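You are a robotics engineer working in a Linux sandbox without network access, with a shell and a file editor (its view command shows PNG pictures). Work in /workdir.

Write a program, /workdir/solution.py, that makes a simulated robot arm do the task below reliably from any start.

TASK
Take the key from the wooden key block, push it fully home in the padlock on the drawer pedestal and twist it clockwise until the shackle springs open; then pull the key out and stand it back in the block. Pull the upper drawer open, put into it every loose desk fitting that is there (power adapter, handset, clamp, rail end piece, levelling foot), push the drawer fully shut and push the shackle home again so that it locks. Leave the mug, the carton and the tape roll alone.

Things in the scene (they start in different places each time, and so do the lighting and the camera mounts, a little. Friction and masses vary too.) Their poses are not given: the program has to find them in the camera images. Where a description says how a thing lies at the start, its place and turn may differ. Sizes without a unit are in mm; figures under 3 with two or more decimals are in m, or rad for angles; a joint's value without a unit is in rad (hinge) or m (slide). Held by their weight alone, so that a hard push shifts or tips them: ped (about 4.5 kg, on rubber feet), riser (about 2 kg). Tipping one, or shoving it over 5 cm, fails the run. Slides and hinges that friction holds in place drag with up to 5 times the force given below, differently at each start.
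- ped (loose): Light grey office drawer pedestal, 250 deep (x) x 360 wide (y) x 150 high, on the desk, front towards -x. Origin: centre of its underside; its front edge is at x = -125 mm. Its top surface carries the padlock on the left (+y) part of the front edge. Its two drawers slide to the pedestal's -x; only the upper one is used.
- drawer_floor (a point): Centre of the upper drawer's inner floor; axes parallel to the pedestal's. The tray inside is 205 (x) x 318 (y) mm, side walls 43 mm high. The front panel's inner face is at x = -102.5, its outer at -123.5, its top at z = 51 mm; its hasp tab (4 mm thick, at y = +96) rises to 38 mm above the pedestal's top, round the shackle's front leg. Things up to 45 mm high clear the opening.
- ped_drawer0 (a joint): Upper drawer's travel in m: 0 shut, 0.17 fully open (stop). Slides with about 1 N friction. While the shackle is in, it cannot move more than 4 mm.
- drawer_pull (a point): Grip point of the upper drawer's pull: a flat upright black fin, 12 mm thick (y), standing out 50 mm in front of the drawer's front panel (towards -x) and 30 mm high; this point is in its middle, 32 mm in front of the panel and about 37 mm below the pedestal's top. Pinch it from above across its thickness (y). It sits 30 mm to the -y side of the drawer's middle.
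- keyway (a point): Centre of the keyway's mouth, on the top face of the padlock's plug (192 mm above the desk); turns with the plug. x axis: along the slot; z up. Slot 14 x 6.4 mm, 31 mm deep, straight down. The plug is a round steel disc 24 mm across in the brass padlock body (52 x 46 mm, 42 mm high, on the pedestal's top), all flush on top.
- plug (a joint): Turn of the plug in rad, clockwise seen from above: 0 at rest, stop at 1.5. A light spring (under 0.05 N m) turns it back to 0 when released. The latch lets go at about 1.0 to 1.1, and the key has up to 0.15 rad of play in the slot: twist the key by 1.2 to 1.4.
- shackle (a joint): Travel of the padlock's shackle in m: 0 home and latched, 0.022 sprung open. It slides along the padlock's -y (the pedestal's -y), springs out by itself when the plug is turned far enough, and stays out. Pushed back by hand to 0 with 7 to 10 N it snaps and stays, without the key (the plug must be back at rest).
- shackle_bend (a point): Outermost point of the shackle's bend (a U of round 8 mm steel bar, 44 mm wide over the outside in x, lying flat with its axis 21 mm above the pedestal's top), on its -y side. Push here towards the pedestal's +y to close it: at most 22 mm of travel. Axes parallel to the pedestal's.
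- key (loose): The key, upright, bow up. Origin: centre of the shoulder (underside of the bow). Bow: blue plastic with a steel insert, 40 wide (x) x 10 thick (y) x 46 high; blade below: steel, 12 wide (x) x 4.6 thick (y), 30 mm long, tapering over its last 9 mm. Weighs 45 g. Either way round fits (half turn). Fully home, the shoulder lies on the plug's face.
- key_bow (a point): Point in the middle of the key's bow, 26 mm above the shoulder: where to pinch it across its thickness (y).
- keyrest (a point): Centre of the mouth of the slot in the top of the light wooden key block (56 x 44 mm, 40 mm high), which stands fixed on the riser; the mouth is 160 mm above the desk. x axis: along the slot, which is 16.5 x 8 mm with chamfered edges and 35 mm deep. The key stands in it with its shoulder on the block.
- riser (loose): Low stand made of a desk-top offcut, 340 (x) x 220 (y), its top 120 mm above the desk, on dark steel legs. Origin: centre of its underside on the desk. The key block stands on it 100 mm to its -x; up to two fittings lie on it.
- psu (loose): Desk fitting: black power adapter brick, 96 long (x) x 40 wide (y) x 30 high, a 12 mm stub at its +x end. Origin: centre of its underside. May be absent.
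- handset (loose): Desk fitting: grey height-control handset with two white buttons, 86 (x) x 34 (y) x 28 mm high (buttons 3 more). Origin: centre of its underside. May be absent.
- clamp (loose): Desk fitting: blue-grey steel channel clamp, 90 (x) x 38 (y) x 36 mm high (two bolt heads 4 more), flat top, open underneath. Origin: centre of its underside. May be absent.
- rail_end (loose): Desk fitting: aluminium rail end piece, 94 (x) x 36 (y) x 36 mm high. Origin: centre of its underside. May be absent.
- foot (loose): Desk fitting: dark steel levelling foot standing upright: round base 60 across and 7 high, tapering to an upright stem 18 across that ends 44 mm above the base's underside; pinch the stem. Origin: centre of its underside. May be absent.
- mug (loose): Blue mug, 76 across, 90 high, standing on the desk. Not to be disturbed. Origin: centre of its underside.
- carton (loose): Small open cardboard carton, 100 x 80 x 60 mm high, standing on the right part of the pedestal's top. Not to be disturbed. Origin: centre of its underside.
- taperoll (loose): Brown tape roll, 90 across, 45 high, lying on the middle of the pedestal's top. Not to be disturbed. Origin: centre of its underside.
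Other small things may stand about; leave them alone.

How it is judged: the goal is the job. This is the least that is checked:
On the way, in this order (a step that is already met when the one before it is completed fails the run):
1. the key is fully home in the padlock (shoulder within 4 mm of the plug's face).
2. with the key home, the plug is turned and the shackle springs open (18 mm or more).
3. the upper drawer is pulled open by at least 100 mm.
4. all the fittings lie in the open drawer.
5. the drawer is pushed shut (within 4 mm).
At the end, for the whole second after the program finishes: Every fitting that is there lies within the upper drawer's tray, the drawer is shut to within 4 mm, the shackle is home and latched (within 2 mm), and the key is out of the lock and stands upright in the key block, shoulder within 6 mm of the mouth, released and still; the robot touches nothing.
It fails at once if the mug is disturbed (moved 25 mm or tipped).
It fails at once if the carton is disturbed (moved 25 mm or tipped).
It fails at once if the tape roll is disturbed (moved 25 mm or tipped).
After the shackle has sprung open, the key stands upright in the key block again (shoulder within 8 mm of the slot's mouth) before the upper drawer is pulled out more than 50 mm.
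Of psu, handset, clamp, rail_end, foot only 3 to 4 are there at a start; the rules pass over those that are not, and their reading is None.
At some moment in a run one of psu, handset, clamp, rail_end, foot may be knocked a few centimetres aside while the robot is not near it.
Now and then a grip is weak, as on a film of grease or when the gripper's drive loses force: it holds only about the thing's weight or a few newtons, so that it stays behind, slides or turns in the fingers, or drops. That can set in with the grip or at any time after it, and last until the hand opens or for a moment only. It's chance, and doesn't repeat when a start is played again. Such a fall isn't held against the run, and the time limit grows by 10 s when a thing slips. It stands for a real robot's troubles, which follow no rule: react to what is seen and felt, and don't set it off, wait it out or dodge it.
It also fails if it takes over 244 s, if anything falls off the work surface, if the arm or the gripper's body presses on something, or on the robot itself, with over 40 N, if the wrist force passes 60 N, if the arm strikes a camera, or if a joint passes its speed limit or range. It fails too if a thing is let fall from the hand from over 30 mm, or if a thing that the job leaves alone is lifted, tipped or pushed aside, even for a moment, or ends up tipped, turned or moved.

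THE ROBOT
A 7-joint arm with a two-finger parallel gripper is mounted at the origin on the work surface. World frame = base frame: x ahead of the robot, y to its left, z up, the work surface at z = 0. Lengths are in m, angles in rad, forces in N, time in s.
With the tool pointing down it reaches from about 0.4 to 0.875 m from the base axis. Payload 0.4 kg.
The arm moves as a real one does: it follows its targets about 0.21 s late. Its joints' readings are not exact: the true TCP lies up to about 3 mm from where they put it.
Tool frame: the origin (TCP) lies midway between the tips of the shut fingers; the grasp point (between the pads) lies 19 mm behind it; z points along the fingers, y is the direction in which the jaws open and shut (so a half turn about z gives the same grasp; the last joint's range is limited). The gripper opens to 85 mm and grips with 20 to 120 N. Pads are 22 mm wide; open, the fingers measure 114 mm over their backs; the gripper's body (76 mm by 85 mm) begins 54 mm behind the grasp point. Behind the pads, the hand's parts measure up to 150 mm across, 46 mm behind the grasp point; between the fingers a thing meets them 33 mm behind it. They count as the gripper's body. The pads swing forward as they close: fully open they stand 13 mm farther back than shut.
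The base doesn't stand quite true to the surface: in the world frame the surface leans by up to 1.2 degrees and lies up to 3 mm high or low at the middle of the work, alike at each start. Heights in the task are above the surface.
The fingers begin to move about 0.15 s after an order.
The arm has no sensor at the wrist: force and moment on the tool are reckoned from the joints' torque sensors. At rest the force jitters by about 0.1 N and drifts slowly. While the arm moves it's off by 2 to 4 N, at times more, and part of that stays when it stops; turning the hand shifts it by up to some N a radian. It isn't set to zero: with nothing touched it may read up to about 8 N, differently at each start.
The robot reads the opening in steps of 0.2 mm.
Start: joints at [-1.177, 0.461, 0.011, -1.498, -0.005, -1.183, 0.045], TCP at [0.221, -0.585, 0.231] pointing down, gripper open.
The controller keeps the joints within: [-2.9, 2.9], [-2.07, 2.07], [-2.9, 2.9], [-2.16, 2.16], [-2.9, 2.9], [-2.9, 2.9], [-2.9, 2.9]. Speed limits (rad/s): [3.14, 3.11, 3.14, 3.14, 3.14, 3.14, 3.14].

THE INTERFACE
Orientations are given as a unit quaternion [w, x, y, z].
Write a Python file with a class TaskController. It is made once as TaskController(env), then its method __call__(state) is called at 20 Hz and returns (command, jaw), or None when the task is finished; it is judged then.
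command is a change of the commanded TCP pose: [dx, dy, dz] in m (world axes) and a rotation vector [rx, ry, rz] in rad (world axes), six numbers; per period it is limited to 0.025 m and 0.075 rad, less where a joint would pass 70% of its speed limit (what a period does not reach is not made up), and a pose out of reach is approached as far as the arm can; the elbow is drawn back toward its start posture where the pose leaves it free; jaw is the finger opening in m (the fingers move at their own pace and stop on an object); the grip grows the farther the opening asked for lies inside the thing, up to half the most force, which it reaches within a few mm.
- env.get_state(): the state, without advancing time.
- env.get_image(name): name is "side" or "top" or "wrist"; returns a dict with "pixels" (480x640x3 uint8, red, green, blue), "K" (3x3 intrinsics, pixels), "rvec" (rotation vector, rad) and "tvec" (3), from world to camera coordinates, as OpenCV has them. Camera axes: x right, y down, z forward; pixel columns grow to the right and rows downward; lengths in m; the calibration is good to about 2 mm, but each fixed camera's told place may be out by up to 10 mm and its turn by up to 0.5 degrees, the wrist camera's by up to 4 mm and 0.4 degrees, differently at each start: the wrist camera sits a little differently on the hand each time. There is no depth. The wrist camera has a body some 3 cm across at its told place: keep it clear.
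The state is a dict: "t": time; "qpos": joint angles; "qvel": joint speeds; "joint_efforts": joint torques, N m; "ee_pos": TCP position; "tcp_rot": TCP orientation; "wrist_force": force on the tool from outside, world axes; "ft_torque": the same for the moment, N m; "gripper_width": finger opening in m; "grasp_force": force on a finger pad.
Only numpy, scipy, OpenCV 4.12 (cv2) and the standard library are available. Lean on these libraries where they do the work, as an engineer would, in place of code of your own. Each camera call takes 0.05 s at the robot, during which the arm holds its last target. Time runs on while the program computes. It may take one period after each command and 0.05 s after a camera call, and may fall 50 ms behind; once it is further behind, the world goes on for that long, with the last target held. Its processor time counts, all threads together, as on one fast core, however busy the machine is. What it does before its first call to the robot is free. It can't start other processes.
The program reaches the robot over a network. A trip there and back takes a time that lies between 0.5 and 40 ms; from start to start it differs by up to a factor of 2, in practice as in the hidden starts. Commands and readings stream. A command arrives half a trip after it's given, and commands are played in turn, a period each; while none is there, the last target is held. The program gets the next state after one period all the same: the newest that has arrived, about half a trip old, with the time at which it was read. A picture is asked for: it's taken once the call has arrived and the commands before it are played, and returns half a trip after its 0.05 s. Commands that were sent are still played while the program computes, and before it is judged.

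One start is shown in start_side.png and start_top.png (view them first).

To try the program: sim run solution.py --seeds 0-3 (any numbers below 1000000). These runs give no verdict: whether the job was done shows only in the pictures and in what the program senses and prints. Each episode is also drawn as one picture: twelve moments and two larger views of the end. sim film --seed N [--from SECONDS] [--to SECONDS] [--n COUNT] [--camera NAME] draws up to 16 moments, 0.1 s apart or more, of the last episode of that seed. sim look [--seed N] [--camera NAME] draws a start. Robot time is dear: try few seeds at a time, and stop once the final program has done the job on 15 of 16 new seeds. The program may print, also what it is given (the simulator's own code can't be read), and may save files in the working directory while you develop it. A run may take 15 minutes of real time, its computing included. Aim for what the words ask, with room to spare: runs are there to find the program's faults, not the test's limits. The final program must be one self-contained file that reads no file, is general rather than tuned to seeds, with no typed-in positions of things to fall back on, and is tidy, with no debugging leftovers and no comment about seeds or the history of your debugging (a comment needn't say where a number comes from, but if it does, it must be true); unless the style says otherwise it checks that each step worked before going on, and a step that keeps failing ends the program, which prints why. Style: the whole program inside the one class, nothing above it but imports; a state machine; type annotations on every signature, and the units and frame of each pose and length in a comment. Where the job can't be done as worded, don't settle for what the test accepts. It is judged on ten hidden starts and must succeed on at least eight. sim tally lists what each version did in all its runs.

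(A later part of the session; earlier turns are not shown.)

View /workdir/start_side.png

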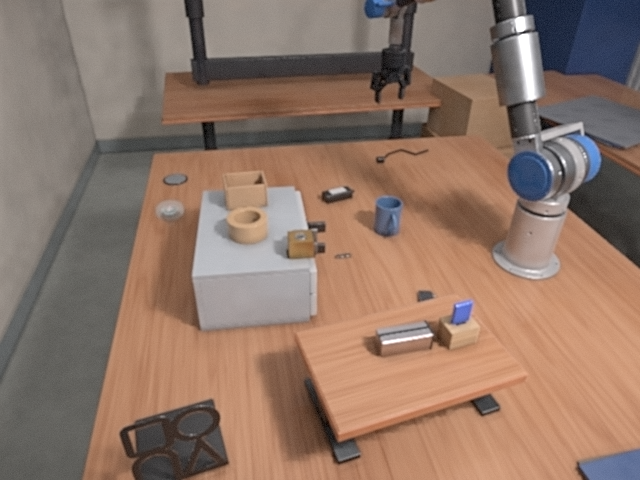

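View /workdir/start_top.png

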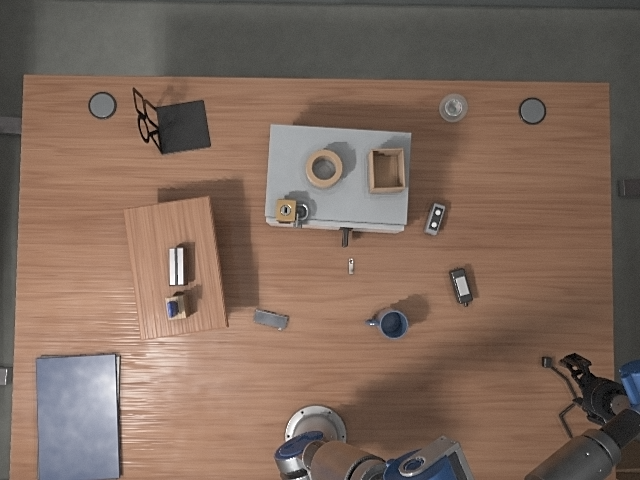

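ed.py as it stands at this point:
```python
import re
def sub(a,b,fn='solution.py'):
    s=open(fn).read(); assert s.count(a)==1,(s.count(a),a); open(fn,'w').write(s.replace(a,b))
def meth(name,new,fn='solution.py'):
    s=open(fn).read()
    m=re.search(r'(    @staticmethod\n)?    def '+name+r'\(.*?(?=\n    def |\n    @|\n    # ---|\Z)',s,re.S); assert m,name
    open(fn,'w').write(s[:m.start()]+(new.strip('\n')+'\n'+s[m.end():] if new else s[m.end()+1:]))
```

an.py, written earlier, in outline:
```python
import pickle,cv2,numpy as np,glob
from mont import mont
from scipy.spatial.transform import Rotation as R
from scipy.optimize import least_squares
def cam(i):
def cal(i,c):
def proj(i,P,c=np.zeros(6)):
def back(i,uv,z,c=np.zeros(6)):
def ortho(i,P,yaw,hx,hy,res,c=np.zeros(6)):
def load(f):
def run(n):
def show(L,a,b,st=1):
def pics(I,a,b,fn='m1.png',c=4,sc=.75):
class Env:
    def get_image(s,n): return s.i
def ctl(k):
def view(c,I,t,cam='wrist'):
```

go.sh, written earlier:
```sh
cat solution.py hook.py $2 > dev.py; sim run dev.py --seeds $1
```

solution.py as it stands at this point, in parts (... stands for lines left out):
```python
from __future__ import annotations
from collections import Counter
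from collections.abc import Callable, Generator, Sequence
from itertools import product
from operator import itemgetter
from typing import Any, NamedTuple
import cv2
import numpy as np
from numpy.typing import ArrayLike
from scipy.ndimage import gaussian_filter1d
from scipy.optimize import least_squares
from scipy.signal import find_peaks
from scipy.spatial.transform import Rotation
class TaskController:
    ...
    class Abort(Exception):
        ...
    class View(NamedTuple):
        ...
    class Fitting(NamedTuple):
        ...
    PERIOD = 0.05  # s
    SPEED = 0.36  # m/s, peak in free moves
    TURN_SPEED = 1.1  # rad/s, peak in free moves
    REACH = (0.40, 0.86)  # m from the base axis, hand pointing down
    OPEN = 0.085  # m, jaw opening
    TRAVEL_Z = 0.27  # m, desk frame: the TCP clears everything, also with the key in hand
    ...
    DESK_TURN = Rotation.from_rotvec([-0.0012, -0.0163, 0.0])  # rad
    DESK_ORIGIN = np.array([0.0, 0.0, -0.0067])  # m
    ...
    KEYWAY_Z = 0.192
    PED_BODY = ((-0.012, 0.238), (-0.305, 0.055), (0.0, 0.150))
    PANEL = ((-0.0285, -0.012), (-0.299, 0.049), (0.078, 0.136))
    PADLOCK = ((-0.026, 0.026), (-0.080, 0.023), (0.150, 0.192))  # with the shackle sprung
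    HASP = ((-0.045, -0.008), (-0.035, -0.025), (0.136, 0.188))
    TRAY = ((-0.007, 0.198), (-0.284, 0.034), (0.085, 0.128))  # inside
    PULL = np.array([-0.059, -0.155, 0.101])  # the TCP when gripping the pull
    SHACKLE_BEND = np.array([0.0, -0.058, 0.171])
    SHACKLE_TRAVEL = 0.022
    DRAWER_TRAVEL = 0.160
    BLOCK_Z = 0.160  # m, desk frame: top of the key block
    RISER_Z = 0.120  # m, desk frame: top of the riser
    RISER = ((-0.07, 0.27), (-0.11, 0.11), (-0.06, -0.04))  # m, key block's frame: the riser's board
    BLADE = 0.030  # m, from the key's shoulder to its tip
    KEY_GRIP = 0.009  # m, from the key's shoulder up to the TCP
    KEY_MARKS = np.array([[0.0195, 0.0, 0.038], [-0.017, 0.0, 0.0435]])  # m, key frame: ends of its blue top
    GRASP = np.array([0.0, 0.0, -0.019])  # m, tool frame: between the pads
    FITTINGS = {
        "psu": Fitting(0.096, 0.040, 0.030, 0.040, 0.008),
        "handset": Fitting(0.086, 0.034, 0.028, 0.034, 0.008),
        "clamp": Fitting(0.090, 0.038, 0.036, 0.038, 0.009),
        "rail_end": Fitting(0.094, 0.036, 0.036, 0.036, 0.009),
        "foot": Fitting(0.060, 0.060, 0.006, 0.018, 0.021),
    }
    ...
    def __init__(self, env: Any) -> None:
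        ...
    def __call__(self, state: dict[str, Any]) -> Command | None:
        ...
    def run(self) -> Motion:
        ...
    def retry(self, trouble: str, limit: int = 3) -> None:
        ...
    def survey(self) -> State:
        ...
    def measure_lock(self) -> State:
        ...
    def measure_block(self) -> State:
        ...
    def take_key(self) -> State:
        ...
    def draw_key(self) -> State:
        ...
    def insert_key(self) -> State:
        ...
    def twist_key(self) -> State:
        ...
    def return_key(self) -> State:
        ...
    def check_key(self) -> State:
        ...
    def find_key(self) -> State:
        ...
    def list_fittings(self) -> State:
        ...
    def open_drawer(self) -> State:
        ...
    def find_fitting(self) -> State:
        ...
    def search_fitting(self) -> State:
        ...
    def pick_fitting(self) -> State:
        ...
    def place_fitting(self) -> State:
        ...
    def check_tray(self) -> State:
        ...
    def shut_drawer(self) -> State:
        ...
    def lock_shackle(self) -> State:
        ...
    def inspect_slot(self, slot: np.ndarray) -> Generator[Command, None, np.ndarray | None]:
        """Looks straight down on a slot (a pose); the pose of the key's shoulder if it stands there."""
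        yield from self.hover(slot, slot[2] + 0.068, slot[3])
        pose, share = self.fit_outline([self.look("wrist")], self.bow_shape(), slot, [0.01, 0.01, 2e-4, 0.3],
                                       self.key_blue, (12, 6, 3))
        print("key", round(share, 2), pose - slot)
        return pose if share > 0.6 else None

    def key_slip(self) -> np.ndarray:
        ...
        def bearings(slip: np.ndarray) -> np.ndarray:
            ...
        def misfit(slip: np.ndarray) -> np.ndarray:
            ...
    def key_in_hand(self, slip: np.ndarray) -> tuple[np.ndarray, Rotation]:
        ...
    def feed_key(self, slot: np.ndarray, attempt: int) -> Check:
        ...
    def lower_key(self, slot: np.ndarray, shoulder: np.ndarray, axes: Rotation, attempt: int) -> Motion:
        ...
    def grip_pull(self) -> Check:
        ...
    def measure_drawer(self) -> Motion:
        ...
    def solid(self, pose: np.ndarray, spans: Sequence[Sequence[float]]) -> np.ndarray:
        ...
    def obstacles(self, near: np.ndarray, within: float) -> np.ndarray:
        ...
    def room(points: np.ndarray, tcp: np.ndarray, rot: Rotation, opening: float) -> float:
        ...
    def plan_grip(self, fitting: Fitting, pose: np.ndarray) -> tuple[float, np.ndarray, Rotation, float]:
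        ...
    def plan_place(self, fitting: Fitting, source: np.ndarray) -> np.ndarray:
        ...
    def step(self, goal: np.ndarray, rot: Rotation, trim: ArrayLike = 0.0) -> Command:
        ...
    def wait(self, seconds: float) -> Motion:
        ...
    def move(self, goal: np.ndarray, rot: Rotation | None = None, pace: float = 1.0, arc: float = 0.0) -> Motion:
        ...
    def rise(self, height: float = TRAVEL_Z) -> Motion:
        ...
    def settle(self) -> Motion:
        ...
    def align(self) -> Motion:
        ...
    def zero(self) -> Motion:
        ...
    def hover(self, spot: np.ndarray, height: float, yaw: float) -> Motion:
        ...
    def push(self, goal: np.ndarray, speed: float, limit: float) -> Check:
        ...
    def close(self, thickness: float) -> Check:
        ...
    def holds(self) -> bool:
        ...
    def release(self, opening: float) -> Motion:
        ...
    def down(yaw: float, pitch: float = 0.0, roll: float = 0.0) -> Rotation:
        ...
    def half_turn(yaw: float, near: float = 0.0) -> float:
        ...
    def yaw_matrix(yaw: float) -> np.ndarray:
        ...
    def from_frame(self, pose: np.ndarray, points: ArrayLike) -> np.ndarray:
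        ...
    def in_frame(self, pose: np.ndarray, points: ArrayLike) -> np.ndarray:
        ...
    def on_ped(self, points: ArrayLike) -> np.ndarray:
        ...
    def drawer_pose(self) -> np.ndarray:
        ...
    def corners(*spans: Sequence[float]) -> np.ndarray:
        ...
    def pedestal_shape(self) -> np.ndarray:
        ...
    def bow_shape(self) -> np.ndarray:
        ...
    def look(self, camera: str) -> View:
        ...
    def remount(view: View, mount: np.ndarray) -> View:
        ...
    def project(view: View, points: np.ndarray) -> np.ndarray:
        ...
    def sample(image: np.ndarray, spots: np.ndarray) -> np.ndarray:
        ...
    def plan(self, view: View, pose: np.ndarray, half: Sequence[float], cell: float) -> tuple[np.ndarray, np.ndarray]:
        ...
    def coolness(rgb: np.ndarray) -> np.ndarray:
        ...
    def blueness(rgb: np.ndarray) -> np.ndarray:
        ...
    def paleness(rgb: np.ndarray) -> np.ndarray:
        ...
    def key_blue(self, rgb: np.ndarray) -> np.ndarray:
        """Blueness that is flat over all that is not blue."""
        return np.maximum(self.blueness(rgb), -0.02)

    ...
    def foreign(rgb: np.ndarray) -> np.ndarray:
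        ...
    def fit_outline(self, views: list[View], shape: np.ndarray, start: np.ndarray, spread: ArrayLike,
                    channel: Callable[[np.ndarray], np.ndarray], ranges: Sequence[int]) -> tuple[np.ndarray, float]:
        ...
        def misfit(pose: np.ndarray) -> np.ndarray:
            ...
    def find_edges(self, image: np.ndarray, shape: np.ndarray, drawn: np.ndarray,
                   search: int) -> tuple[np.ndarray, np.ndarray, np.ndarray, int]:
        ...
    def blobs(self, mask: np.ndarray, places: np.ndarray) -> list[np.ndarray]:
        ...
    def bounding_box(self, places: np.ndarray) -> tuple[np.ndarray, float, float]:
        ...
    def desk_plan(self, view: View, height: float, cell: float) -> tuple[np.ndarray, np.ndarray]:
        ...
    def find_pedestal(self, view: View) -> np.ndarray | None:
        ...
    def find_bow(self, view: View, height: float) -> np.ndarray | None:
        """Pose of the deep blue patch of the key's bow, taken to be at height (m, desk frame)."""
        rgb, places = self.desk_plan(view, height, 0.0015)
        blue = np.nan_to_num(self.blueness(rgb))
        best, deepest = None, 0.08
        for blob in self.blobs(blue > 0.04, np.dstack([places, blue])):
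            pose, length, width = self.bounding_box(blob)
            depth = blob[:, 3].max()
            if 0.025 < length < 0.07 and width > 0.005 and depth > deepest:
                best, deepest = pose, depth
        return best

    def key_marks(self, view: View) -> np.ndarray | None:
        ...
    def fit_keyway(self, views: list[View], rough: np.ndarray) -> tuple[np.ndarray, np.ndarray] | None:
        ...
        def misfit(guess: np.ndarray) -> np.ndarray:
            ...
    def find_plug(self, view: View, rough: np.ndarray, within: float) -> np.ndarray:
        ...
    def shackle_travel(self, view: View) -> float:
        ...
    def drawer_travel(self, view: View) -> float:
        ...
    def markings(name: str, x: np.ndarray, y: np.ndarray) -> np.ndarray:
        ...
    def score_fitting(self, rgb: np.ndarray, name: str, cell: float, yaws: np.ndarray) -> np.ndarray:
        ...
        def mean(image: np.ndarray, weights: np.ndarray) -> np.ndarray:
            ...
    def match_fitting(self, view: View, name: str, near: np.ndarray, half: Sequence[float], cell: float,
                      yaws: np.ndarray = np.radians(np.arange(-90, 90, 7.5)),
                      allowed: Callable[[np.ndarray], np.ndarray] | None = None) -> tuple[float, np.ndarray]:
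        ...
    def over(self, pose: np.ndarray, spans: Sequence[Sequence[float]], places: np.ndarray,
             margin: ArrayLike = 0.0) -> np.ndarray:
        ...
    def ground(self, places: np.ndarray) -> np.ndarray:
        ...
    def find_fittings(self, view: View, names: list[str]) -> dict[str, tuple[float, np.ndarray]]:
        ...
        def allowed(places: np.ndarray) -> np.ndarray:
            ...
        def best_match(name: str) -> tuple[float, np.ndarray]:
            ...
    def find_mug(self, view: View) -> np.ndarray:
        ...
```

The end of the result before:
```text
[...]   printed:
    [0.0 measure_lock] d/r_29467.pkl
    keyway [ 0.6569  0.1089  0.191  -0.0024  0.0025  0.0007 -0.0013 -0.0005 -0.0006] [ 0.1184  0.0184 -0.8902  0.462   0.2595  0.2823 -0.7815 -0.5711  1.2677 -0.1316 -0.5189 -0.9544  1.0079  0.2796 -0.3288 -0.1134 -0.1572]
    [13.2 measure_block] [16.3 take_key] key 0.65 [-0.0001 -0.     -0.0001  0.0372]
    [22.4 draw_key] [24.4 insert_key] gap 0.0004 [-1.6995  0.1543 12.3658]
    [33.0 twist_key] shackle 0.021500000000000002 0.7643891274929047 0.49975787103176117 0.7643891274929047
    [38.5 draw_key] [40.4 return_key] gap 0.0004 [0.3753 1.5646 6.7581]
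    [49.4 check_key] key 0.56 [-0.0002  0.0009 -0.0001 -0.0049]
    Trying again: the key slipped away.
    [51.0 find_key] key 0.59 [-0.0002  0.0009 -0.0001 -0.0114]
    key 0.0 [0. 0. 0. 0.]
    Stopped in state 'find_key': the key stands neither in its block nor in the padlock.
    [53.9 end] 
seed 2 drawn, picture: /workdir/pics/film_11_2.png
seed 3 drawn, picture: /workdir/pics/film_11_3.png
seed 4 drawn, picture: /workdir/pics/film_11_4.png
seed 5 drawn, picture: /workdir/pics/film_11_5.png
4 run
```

```bash
cd /workdir; python3 -c "
from ed import *
meth('key_blue',''); sub('self.key_blue','self.blueness'); sub('share > 0.6','share > 0.45')
from an import *
for n in (72067,23073,83797,29467):
  L,I,k=run(n); c=ctl(k)
  for t,s,cam,i in I:
    if s in('take_key','check_key','find_key'):
      p,sh=c.fit_outline([view(c,I,t)],c.bow_shape(),c.block,[0.01, 0.01, 2e-4, 0.3],c.blueness,(12,6,3)); print(n,s,round(sh,2),p-c.block)
"; sh go.sh 2-5
```

```text
72067 take_key 0.91 [-0.0004  0.0003 -0.0001  0.0025]
72067 find_key 0.9 [-0.0004  0.0002 -0.0001 -0.0068]
72067 find_key 0.0 [0. 0. 0. 0.]
23073 take_key 0.83 [-0.0002 -0.     -0.0001 -0.001 ]
23073 find_key 0.72 [-0.0002 -0.0001 -0.0001  0.0033]
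23073 find_key 0.0 [0. 0. 0. 0.]
83797 take_key 0.92 [-0.0002 -0.0001 -0.0001 -0.003 ]
83797 take_key 0.83 [ 0.0001 -0.0005 -0.0002 -0.0159]
83797 check_key 0.87 [ 0.0003  0.0009 -0.0001 -0.0008]
83797 find_key 0.85 [ 0.0003  0.0009 -0.0001 -0.0072]
83797 find_key 0.0 [0. 0. 0. 0.]
29467 take_key 0.89 [-0.0001  0.     -0.0001  0.0169]
29467 take_key 0.78 [ 0.0002  0.0006 -0.0002 -0.0281]
29467 check_key 0.76 [-0.0002  0.0007 -0.0001  0.0033]
29467 find_key 0.92 [-0.0003  0.0005 -0.0001 -0.0225]
29467 find_key 0.0 [0. 0. 0. 0.]
seed 2: ran (135.93 s, 4.07 s of it while the program computed)
  peaks (forces smoothed over 0.04 s; joint_speed as a share of its limit): {'wrist_N': 35.0, 'joint_speed': 0.35}
  printed:
    [0.0 measure_lock] d/r_72067.pkl
    keyway [ 0.6221  0.1251  0.19   -0.0019 -0.0031  0.0026  0.0011 -0.0016 -0.0037] [-0.1989  0.1551 -0.1865 -0.1147 -1.1855  0.7316 -0.1128 -0.2576  1.6039 -0.5511 -1.0079 -0.7703 -1.2426  1.0462  0.2683 -0.4101 -0.9142]
    [12.7 measure_block] [15.5 take_key] key 0.88 [-0.0004  0.0002 -0.0001 -0.0114]
    [21.8 draw_key] [23.8 insert_key] gap -0.0001 [-8.6533  2.5006 14.3902]
    [32.6 twist_key] shackle 0.02 0.572926938533783 0.448841854929924 0.572926938533783
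    [38.2 draw_key] [40.1 return_key] gap 0.0 [1.2322 0.3667 5.8591]
    [49.2 check_key] key 0.83 [ 0.0005  0.0007 -0.0001 -0.0157]
    {'handset': 0.82, 'clamp': 0.61, 'foot': 0.97}
    [50.9 list_fittings] [54.5 open_drawer] drawer 0.161 [0.0347 0.0262]
    [65.2 find_fitting] foot 0.98 [0.5681 0.3752 0.1178 0.    ] moved [-0.042  0.034]
    room 0.11588063539566608 [0.    0.    0.021] [0.     0.     3.1416] 0.036
    [67.5 pick_fitting] [70.9 place_fitting] placed [0.0425 0.2479 0.1251] [-0.097 -0.005  0.085]
    Trying again: the foot is not where it should be.
    [71.7 search_fitting] [78.0 find_fitting] clamp 0.62 [ 0.383 -0.316 -0.002  0.   ] moved [-0.014  0.002]
    room 0.014832128922468282 [-0.      0.0012  0.012 ] [ 0.025   0.     -3.0416] 0.057999999999999996
    [79.7 pick_fitting] [83.8 place_fitting] placed [0.0001 0.     0.0013] [-0.097 -0.233  0.085]
    [89.9 find_fitting] handset 0.89 [ 0.613  -0.369  -0.002   0.1309] moved [-0.012  0.   ]
    room 1.0 [0.    0.    0.008] [0.1559 0.     3.1416] 0.052000000000000005
    [92.3 pick_fitting] [96.1 place_fitting] placed [ 0.      0.0001 -0.0004] [-0.097 -0.165  0.085]
    [102.4 find_fitting] foot 0.98 [0.5656 0.3737 0.1178 0.    ] moved [-0.012  0.   ]
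    room 0.11338063539566613 [0.    0.    0.021] [0.     0.     3.1416] 0.036
    [105.6 pick_fitting] [109.0 place_fitting] placed [ 0.0001  0.0002 -0.0001] [-0.097 -0.005  0.085]
    [115.5 check_tray] clamp 0.42 [0.002  0.     0.     0.0753]
    handset 0.83 [ 0.002   0.      0.     -0.0556]
    foot 0.97 [ 0.     -0.002   0.      0.0753]
    [117.6 shut_drawer] drawer 0.001 [0.0336]
    [127.5 lock_shackle] shackle -0.0025 0.5753065496683121 0.5753065496683121 0.2577498033642769
    Done: fittings stowed, drawer shut and locked, key in its block.
    [134.5 end] 
seed 3: ran (139.6 s, 4.49 s of it while the program computed)
  peaks (forces smoothed over 0.04 s; joint_speed as a share of its limit): {'wrist_N': 27.26, 'joint_speed': 0.35}
  printed:
    [0.0 measure_lock] d/r_23073.pkl
    keyway [ 0.6071  0.0587  0.1905 -0.0017 -0.001   0.0031  0.0002  0.0018  0.0011] [ 0.3572  0.0371 -0.3983  0.3501 -0.4396  0.2839 -0.5264 -0.218   1.0807 -0.4692 -0.7635 -0.6804 -0.3946  1.2478  0.038   0.461   0.2713]
    [12.6 measure_block] [15.7 take_key] key 0.84 [-0.0002 -0.     -0.0001 -0.002 ]
    [22.1 draw_key] [24.2 insert_key] gap 0.0009 [ 0.1736  0.7007 13.6243]
    [33.3 twist_key] shackle 0.021 0.7404766976833344 0.47128428518772125 0.7404766976833344
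    [38.9 draw_key] [40.8 return_key] gap 0.0006 [ 1.4957 -0.2746  9.2709]
    [50.5 check_key] key 0.62 [-0.0001  0.0012 -0.0001  0.0035]
    {'psu': 0.89, 'rail_end': 0.85, 'clamp': 0.72, 'foot': 0.89}
    [52.2 list_fittings] [55.9 open_drawer] drawer 0.158 [0.0234 0.0141]
    [67.0 find_fitting] clamp 0.73 [ 0.466  -0.345  -0.0015  0.    ] moved [-0.012  0.   ]
    room 0.03164166845862269 [0.    0.    0.009] [0.     0.     3.1416] 0.055999999999999994
    [69.1 pick_fitting] [73.1 place_fitting] placed [ 0.0001  0.0001 -0.0002] [-0.0955 -0.233   0.085 ]
    [79.2 find_fitting] psu 0.9 [ 0.571  -0.339  -0.0015  0.1309] moved [-0.012  0.   ]
    room 0.01886320493941343 [0.    0.    0.008] [0.1059 0.     3.1416] 0.057999999999999996
    [81.3 pick_fitting] [85.3 place_fitting] placed [ 0.0001  0.0001 -0.0003] [-0.0955 -0.161   0.085 ]
    [91.3 find_fitting] rail_end 0.84 [0.4819 0.4289 0.1187 0.2618] moved [-0.012  0.   ]
    room 0.033944513050461554 [0.    0.    0.009] [0.2368 0.     3.1416] 0.05399999999999999
    [94.9 pick_fitting] [98.6 place_fitting] placed [0.0001 0.0001 0.0002] [-0.0955 -0.017   0.085 ]
    [105.5 find_fitting] foot 0.99 [0.5424 0.4964 0.1187 0.    ] moved [-0.034  0.07 ]
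    room 0.11920177479493234 [0.    0.    0.021] [0.     0.     3.1416] 0.036
    [108.5 pick_fitting] [112.0 place_fitting] placed [0.0002 0.0001 0.0003] [-0.0955 -0.077   0.085 ]
    [119.4 check_tray] clamp 0.53 [ 0.004  -0.002   0.     -0.0224]
    psu 0.91 [ 0.002   0.      0.     -0.0224]
    rail_end 0.93 [ 0.002   0.      0.     -0.0224]
    foot 0.82 [ 0.      0.      0.     -0.0224]
    [121.3 shut_drawer] drawer 0.0005 [0.0315]
    [131.1 lock_shackle] shackle 0.0 0.7456296682357788 0.7456296682357788 0.23673515766859055
    Done: fittings stowed, drawer shut and locked, key in its block.
    [138.2 end] 
seed 4: ran (118.73 s, 4.09 s of it while the program computed)
  peaks (forces smoothed over 0.04 s; joint_speed as a share of its limit): {'wrist_N': 25.87, 'joint_speed': 0.34}
  printed:
    [0.0 measure_lock] d/r_83797.pkl
    keyway [ 0.5967  0.0839  0.1903 -0.0015  0.0008 -0.0009  0.0007  0.0015  0.0029] [ 0.3864 -0.1887 -0.44    0.8168  0.4685 -0.498  -0.8845 -0.0188  0.5407 -0.1398 -0.8486 -0.6188  0.3238 -0.3421  0.1636  0.3754  0.7157]
    [12.4 measure_block] [15.0 take_key] key 0.92 [-0.0002 -0.     -0.0001 -0.0031]
    [19.8 draw_key] [21.8 insert_key] gap -0.0 [-2.2629 -0.032  11.4609]
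    [30.4 twist_key] shackle 0.0205 0.633023738861084 0.4186403900384903 0.633023738861084
    [36.0 draw_key] [37.9 return_key] gap -0.0002 [-0.0682  1.2651  9.1541]
    [45.4 check_key] key 0.87 [ 0.0002  0.0009 -0.0001 -0.0008]
    {'psu': 0.84, 'clamp': 0.72, 'foot': 0.92}
    [47.1 list_fittings] [50.8 open_drawer] drawer 0.163 [0.0211 0.0142]
    [60.9 find_fitting] psu 0.94 [ 0.609  -0.358  -0.0017  0.    ] moved [-0.01  -0.004]
    room 0.06390993615079914 [0.    0.    0.008] [0.05   0.     3.1416] 0.057999999999999996
    [63.3 pick_fitting] [67.3 place_fitting] placed [ 0.0005 -0.0001 -0.0002] [-0.098 -0.229  0.085]
    [73.2 find_fitting] clamp 0.66 [ 0.473  -0.391  -0.0017  0.2618] moved [-0.014 -0.004]
    room 1.0 [0.    0.    0.009] [0.2118 0.     3.1416] 0.055999999999999994
    [75.6 pick_fitting] [79.6 place_fitting] placed [ 0.0006 -0.     -0.0005] [-0.098 -0.161  0.085]
    [85.8 find_fitting] foot 1.0 [0.633  0.3222 0.1183 0.    ] moved [-0.016  0.006]
    room 1.0 [0.    0.    0.021] [0.     0.     3.1416] 0.036
    [89.1 pick_fitting] [92.5 place_fitting] placed [0.0003 0.     0.0002] [-0.098 -0.005  0.085]
    [99.0 check_tray] psu 0.88 [ 0.006   0.      0.     -0.0588]
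    clamp 0.53 [0.002  0.     0.     0.0721]
    foot 0.94 [ 0.     -0.002   0.     -0.0588]
    [101.2 shut_drawer] drawer 0.001 [0.0292]
    [110.7 lock_shackle] shackle 0.0 0.6596314013004303 0.6596314013004303 0.23068314790725708
    Done: fittings stowed, drawer shut and locked, key in its block.
    [117.3 end] 
seed 5: ran (129.99 s, 3.85 s of it while the program computed)
  peaks (forces smoothed over 0.04 s; joint_speed as a share of its limit): {'wrist_N': 27.71, 'joint_speed': 0.33}
  printed:
    [0.0 measure_lock] d/r_29467.pkl
    keyway [ 0.6569  0.1089  0.191  -0.0024  0.0025  0.0007 -0.0013 -0.0005 -0.0006] [ 0.1184  0.0184 -0.8902  0.462   0.2595  0.2823 -0.7815 -0.5711  1.2677 -0.1316 -0.5189 -0.9543  1.0079  0.2796 -0.3288 -0.1134 -0.1572]
    [13.2 measure_block] [16.2 take_key] key 0.95 [-0.0002 -0.     -0.0001  0.0144]
    [22.3 draw_key] [24.4 insert_key] key slip [-0.0217 -0.0255]
    gap 0.0003 [ 0.0547 -0.5546  2.4122]
    key slip [-0.0231 -0.0256]
    [33.8 take_key] key 0.83 [ 0.0001  0.0005 -0.     -0.0071]
    [40.0 twist_key] shackle 0.021500000000000002 0.7576897144317627 0.49128641188144684 0.7576897144317627
    [45.5 draw_key] [47.4 return_key] gap -0.0005 [ 0.3562  1.1585 10.0788]
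    [56.5 check_key] key 0.9 [ 0.0004  0.0009 -0.0001  0.0007]
    {'psu': 0.9, 'clamp': 0.72, 'foot': 0.93}
    [58.1 list_fittings] [61.6 open_drawer] drawer 0.1605 [0.022  0.0124 0.0116]
    [71.8 find_fitting] clamp 0.69 [ 0.508  -0.323  -0.001  -0.3927] moved [-0.012 -0.002]
    room 0.041967838359297904 [0.    0.    0.009] [-0.4177  0.      3.1416] 0.055999999999999994
    [73.9 pick_fitting] [78.2 place_fitting] placed [ 0.0001  0.     -0.0003] [-0.0967 -0.233   0.085 ]
    [84.0 find_fitting] psu 0.96 [ 0.594  -0.361  -0.001  -0.3927] moved [-0.01  -0.004]
    room 1.0 [0.    0.    0.008] [-0.3927  0.      3.1416] 0.057999999999999996
    [86.2 pick_fitting] [90.5 place_fitting] placed [ 0.      0.0001 -0.0004] [-0.0967 -0.161   0.085 ]
    [96.8 find_fitting] foot 0.99 [0.6122 0.3064 0.1191 0.    ] moved [ 0.   -0.03]
    room 1.0 [0.    0.    0.021] [0.     0.     3.1416] 0.036
    [99.9 pick_fitting] [103.3 place_fitting] placed [0.0001 0.0001 0.0001] [-0.0967 -0.005   0.085 ]
    [109.5 check_tray] clamp 0.62 [ 0.002  -0.002   0.      0.0391]
    psu 0.95 [0.002  0.     0.     0.0391]
    foot 0.9 [-0.002  -0.002   0.      0.0391]
    [111.7 shut_drawer] drawer 0.0005 [0.0317]
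    [121.5 lock_shackle] shackle -0.0025 0.6468758285045624 0.6468758285045624 0.22608023136854172
    Done: fittings stowed, drawer shut and locked, key in its block.
    [128.6 end] 
seed 2 drawn, picture: /workdir/pics/film_15_2.png
seed 3 drawn, picture: /workdir/pics/film_15_3.png
seed 4 drawn, picture: /workdir/pics/film_15_4.png
seed 5 drawn, picture: /workdir/pics/film_15_5.png
4 run
```

```bash
cd /workdir; python3 -c "
from an import *
L,I,k=run(29467); print(L[(L[:,0]>22)&(L[:,0]<28),12].round(0))
L,I,k=run(72067); show(L,70.5,71.8); print(); show(L,82.8,84.3,2); pics(I,60,132,c=4,sc=.75)
F=np.linalg.norm(L[:,7:10]-np.median(L[:,7:10],0),axis=1); print([(round(float(t),1),int(f)) for t,f in zip(L[F>20,0],F[F>20])][::3])
"
```

View /workdir/m1.png

```text
[ 0. 43. 60. 60. 60. 60. 43. 18. 18. 18. 18. 18. 18. 18. 18. 18. 18. 18. 18. 18. 18. 18. 18. 18. 18. 18. 18. 18. 18. 18. 18. 18. 18. 18. 18. 18. 18.
 18. 18. 18. 18. 18. 18. 18. 18. 18. 18. 18. 18. 18. 18. 18. 18. 18. 18. 18. 18. 18. 18. 18. 18. 18. 18. 18. 18. 18. 18. 18. 18. 18. 18. 18. 18. 18.
 18. 18. 18. 18. 18. 18. 18. 18. 18. 18. 18. 18. 18. 18. 18. 18. 18. 18. 18. 18. 18. 18. 18. 18. 18. 18. 18. 18. 18. 18. 18. 18. 18. 18. 18. 18. 18.
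 18. 18. 18. 18.]
70.53 [568.4 375.1 139.1] [-0.3  0.1 -0.3] [-1.2  0.4 -3.8] w21.9 j0 g0.0 yaw-0.00
70.58 [568.4 375.1 139.1] [-0.3  0.1 -0.2] [-1.   0.3 -3.7] w19.5 j0 g0.0 yaw-0.00
70.62 [568.4 375.2 139.1] [-0.3 -0.  -0.3] [-1.7 -0.7 -1. ] w17.2 j0 g22.6 yaw-0.00
70.67 [568.4 375.2 139.2] [-0.4 -0.1 -0.4] [-1.6 -0.1  3.5] w16.1 j0 g59.1 yaw0.00
70.72 [568.4 375.2 139.2] [-0.4 -0.1 -0.4] [-2.2 -0.4  4.8] w16.1 j0 g59.2 yaw0.00
70.78 [568.4 375.2 139.2] [-0.4 -0.1 -0.4] [-2.2 -0.4  4.8] w16.1 j0 g59.2 yaw0.00
70.83 [568.5 375.2 139.2] [-0.4 -0.1 -0.4] [-1.6 -0.1  3.1] w16.1 j0 g59.2 yaw0.00
70.88 [568.4 375.2 139.2] [-0.4 -0.1  1.4] [-0.7 -0.2 -1. ] w16.6 j0 g47.5 yaw0.00
70.92 [568.4 375.3 139. ] [-0.3 -0.1  6.3] [-0.7 -0.  -3.5] w17.8 j0 g7.2 yaw0.00
70.97 [568.4 375.3 139. ] [-0.3 -0.1 13.7] [-0.8  0.1 -3.4] w18.0 j0 g3.9 yaw0.00
71.03 [568.4 375.3 139. ] [-0.3 -0.1 23. ] [-1.  -0.2 -3.1] w18.0 j0 g3.9 yaw0.00
71.08 [568.2 375.2 139. ] [-0.1 -0.  33.7] [ 0.1  0.8 -3.6] w18.0 j0 g3.9 yaw0.00
71.12 [566.8 374.4 139. ] [ 1.3  0.8 45.2] [-0.4  0.8 -4.5] w18.0 j0 g4.0 yaw0.00
71.17 [565.2 373.3 140.2] [ 2.9  1.8 55.7] [-1.   0.6 -5.7] w18.0 j0 g3.9 yaw0.00
71.22 [564.7 373.  145. ] [ 3.4  2.1 62.5] [-1.2  0.9 -6.2] w18.0 j0 g2.6 yaw0.00
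71.28 [565.1 373.2 153.3] [ 2.9  1.9 64.9] [-1.2  0.6 -5.5] w18.0 j0 g1.1 yaw0.00
71.33 [566.  373.6 163.7] [ 2.   1.5 63.7] [-1.4  1.1 -4.5] w16.8 j0 g0.0 yaw0.00
71.38 [566.8 374.1 175. ] [ 1.3  1.1 59.8] [-1.3  1.2 -4.6] w8.7 j0 g0.0 yaw-0.00
71.42 [567.1 374.4 186.2] [ 0.9  0.7 53.4] [-1.   1.3 -4.9] w1.0 j0 g0.0 yaw-0.00
71.47 [567.4 374.7 197.1] [ 0.7  0.5 44.2] [-0.8  1.5 -4.6] w0.0 j0 g0.0 yaw-0.00
71.53 [567.5 374.9 207.3] [ 0.5  0.3 34. ] [ 0.   0.9 -4.4] w0.0 j0 g0.0 yaw-0.00
71.58 [567.7 375.  216.3] [ 0.4  0.1 25. ] [-0.6  0.6 -4.2] w0.0 j0 g0.0 yaw-0.00
71.62 [567.8 375.2 223.8] [ 0.3 -0.  17.6] [-0.7  1.1 -3.4] w0.0 j0 g0.0 yaw-0.00
71.67 [567.9 375.3 229.5] [ 0.2 -0.1 13.3] [-1.1  1.6 -3.1] w0.0 j0 g0.0 yaw-0.00
71.72 [568.  375.4 233.4] [ 0.1 -0.2 12.8] [-0.7  1.2 -3.7] w0.0 j0 g0.0 yaw-0.00
71.78 [567.9 375.3 235.9] [ 0.1 -0.1 14.7] [-0.2  1.1 -3.6] w0.0 j0 g0.0 yaw-0.00

82.81 [ 383.  -317.4   25.2] [ -0.    1.4 -12.9] [-0.1 -0.8 -5.4] w58.0 j58 g0.0 yaw0.03
82.91 [ 383.  -316.9   20.5] [ -0.1   1.1 -10.6] [-0.8  0.3 -5. ] w58.0 j58 g0.0 yaw0.03
83.01 [ 383.1 -316.4   15.8] [-0.1  0.5 -5.9] [-0.5  0.1 -5.3] w58.0 j58 g0.0 yaw0.03
83.11 [ 382.9 -315.8   12.1] [ 0.1 -0.  -2.2] [-1.2  0.5 -5.3] w58.0 j58 g0.0 yaw0.02
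83.21 [ 382.9 -315.6   10.6] [ 0.1 -0.2 -0.7] [-1.4  0.9 -5.3] w58.0 j44 g0.0 yaw0.02
83.31 [ 383.1 -315.7   10.3] [-0.1 -0.1 -0.3] [-1.3  1.  -5.4] w58.0 j39 g0.0 yaw0.02
83.41 [ 383.2 -315.7   10.2] [-0.2 -0.1 -0.2] [-1.4  1.1 -5.6] w48.4 j34 g0.0 yaw0.02
83.51 [ 383.3 -315.5   10.2] [-0.3 -0.3 -0.3] [-3.7  4.   7.4] w39.5 j0 g17.3 yaw0.03
83.61 [ 383.3 -315.6   10.5] [-0.3 -0.2 -0.5] [-2.8  5.5 27.6] w38.3 j0 g58.2 yaw0.03
83.71 [ 383.3 -315.6   10.5] [-0.3 -0.2 -0.5] [-2.8  5.6 27.1] w38.3 j0 g58.1 yaw0.03
83.81 [ 383.3 -315.6   10.5] [-0.3 -0.2  1.3] [-3.2  5.8 28.4] w38.3 j0 g58.4 yaw0.02
83.91 [ 383.3 -315.6   10.5] [-0.3 -0.2 14.1] [-3.2  5.5 29.4] w38.3 j0 g58.6 yaw0.02
84.01 [ 383.3 -315.6   10.6] [-0.3 -0.2 36.3] [-0.   2.  11.3] w38.1 j0 g57.5 yaw0.02
84.11 [ 381.2 -313.5   13.9] [ 1.8 -2.3 61.5] [-1.4  1.5 -9.4] w37.9 j0 g59.0 yaw0.02
84.21 [ 379.3 -311.3   27.4] [ 3.6 -4.5 79. ] [-0.8  0.7 -9.5] w37.9 j0 g59.0 yaw0.02
[(35.5, 21), (35.7, 24), (35.9, 24), (36.0, 22), (36.2, 22), (36.3, 22), (36.5, 23), (36.6, 23), (36.8, 23), (36.9, 23), (37.1, 23), (37.2, 24), (37.4, 24), (37.5, 25), (37.7, 25), (37.8, 25), (38.0, 25), (38.1, 25), (38.4, 22), (59.7, 23), (83.6, 32), (83.8, 32), (83.9, 34), (124.8, 22)]
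```

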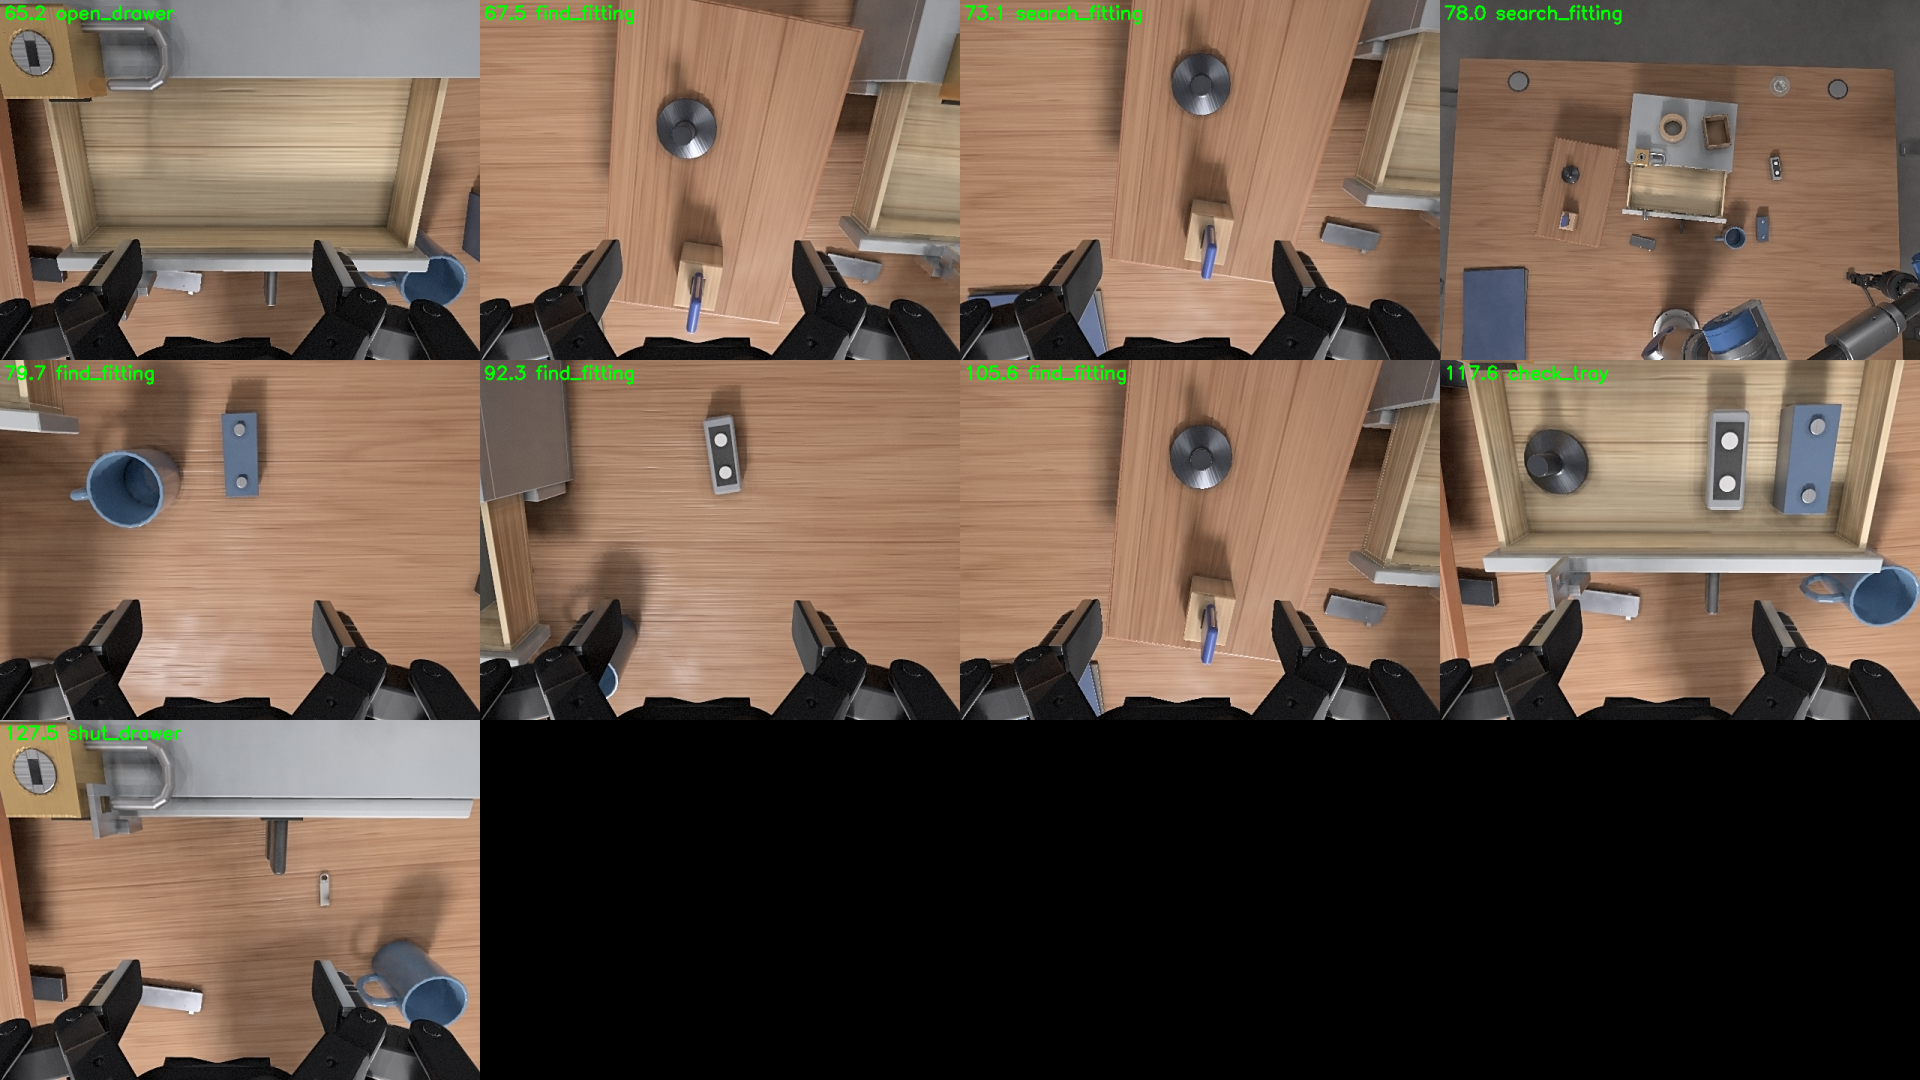

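```bash
cd /workdir; cat > a5.py <<'E'
from an import *
L=np.vstack([run(n)[0][::6] for n in (72067,23073)]); Q=L[:,17:24]
from solution import TaskController as T
P=T.DESK_TURN.apply(L[:,1:4])+T.DESK_ORIGIN
import itertools
for s4,s6 in itertools.product((1,-1),(1,-1)):
    r=R.identity(len(Q)); A=[]
    for j,(ax,s) in enumerate(zip('zyzyzyz',(1,1,1,s4,1,s6,1))):
        r=r*R.from_euler(ax,s*Q[:,j]); M=r.as_matrix()
        if j in(0,1,3,5): A.append(M[:,:,2:])
        if j in(0,2,3,4,5): A.append(M[:,:,:1])
        if j in(0,2,4): A.append(M[:,:,1:2])
    A=np.concatenate(A,2).reshape(len(Q)*3,-1); x,res,_,_=np.linalg.lstsq(A,P.ravel()); print(s4,s6,x,np.std(A@x-P.ravel()))
print(Q.min(0),Q.max(0))
for n in (83797,29467): Q=run(n)[0][:,17:24]; print(Q.min(0),Q.max(0))
E
python3 a5.py
```

```text
1 1 [ 0.1775  0.0451  0.1189  0.0003  0.9539 -0.1591  0.4151  0.1706 -0.06    0.0134 -0.1269  0.1201] 0.013686699173469317
1 -1 [ 0.1878  0.0256  0.1192 -0.0021  1.0028 -0.1816  0.5442  0.1405  0.3215  0.0359 -0.1889 -0.0366] 0.013189647780809607
-1 1 [ 0.1948 -0.0043  0.0727  0.4736  0.0021 -0.066   0.684  -0.0212  0.3777 -0.0324  0.0863 -0.1981] 0.0037063489258314297
-1 -1 [ 0.2726 -0.      0.0761  0.4756  0.     -0.0598  0.4453 -0.      0.     -0.0415  0.2986  0.    ] 4.311409880982793e-16
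[-1.1768 -0.0321 -0.584  -2.1572 -0.1115 -1.3273 -1.2027] [ 1.0503  0.849   0.387  -1.1591  0.2252 -0.6828  1.6037]
[-1.1768 -0.0061 -0.4206 -2.1559 -0.0865 -1.3019 -0.9071] [ 0.85    0.84    0.3687 -1.2555  0.2156 -0.6989  1.4139]
[-1.1768  0.0554 -0.2346 -2.1072 -0.1379 -1.3415 -0.7753] [ 0.9407  0.8222  0.382  -1.2968  0.0965 -0.7151  1.5467]
```

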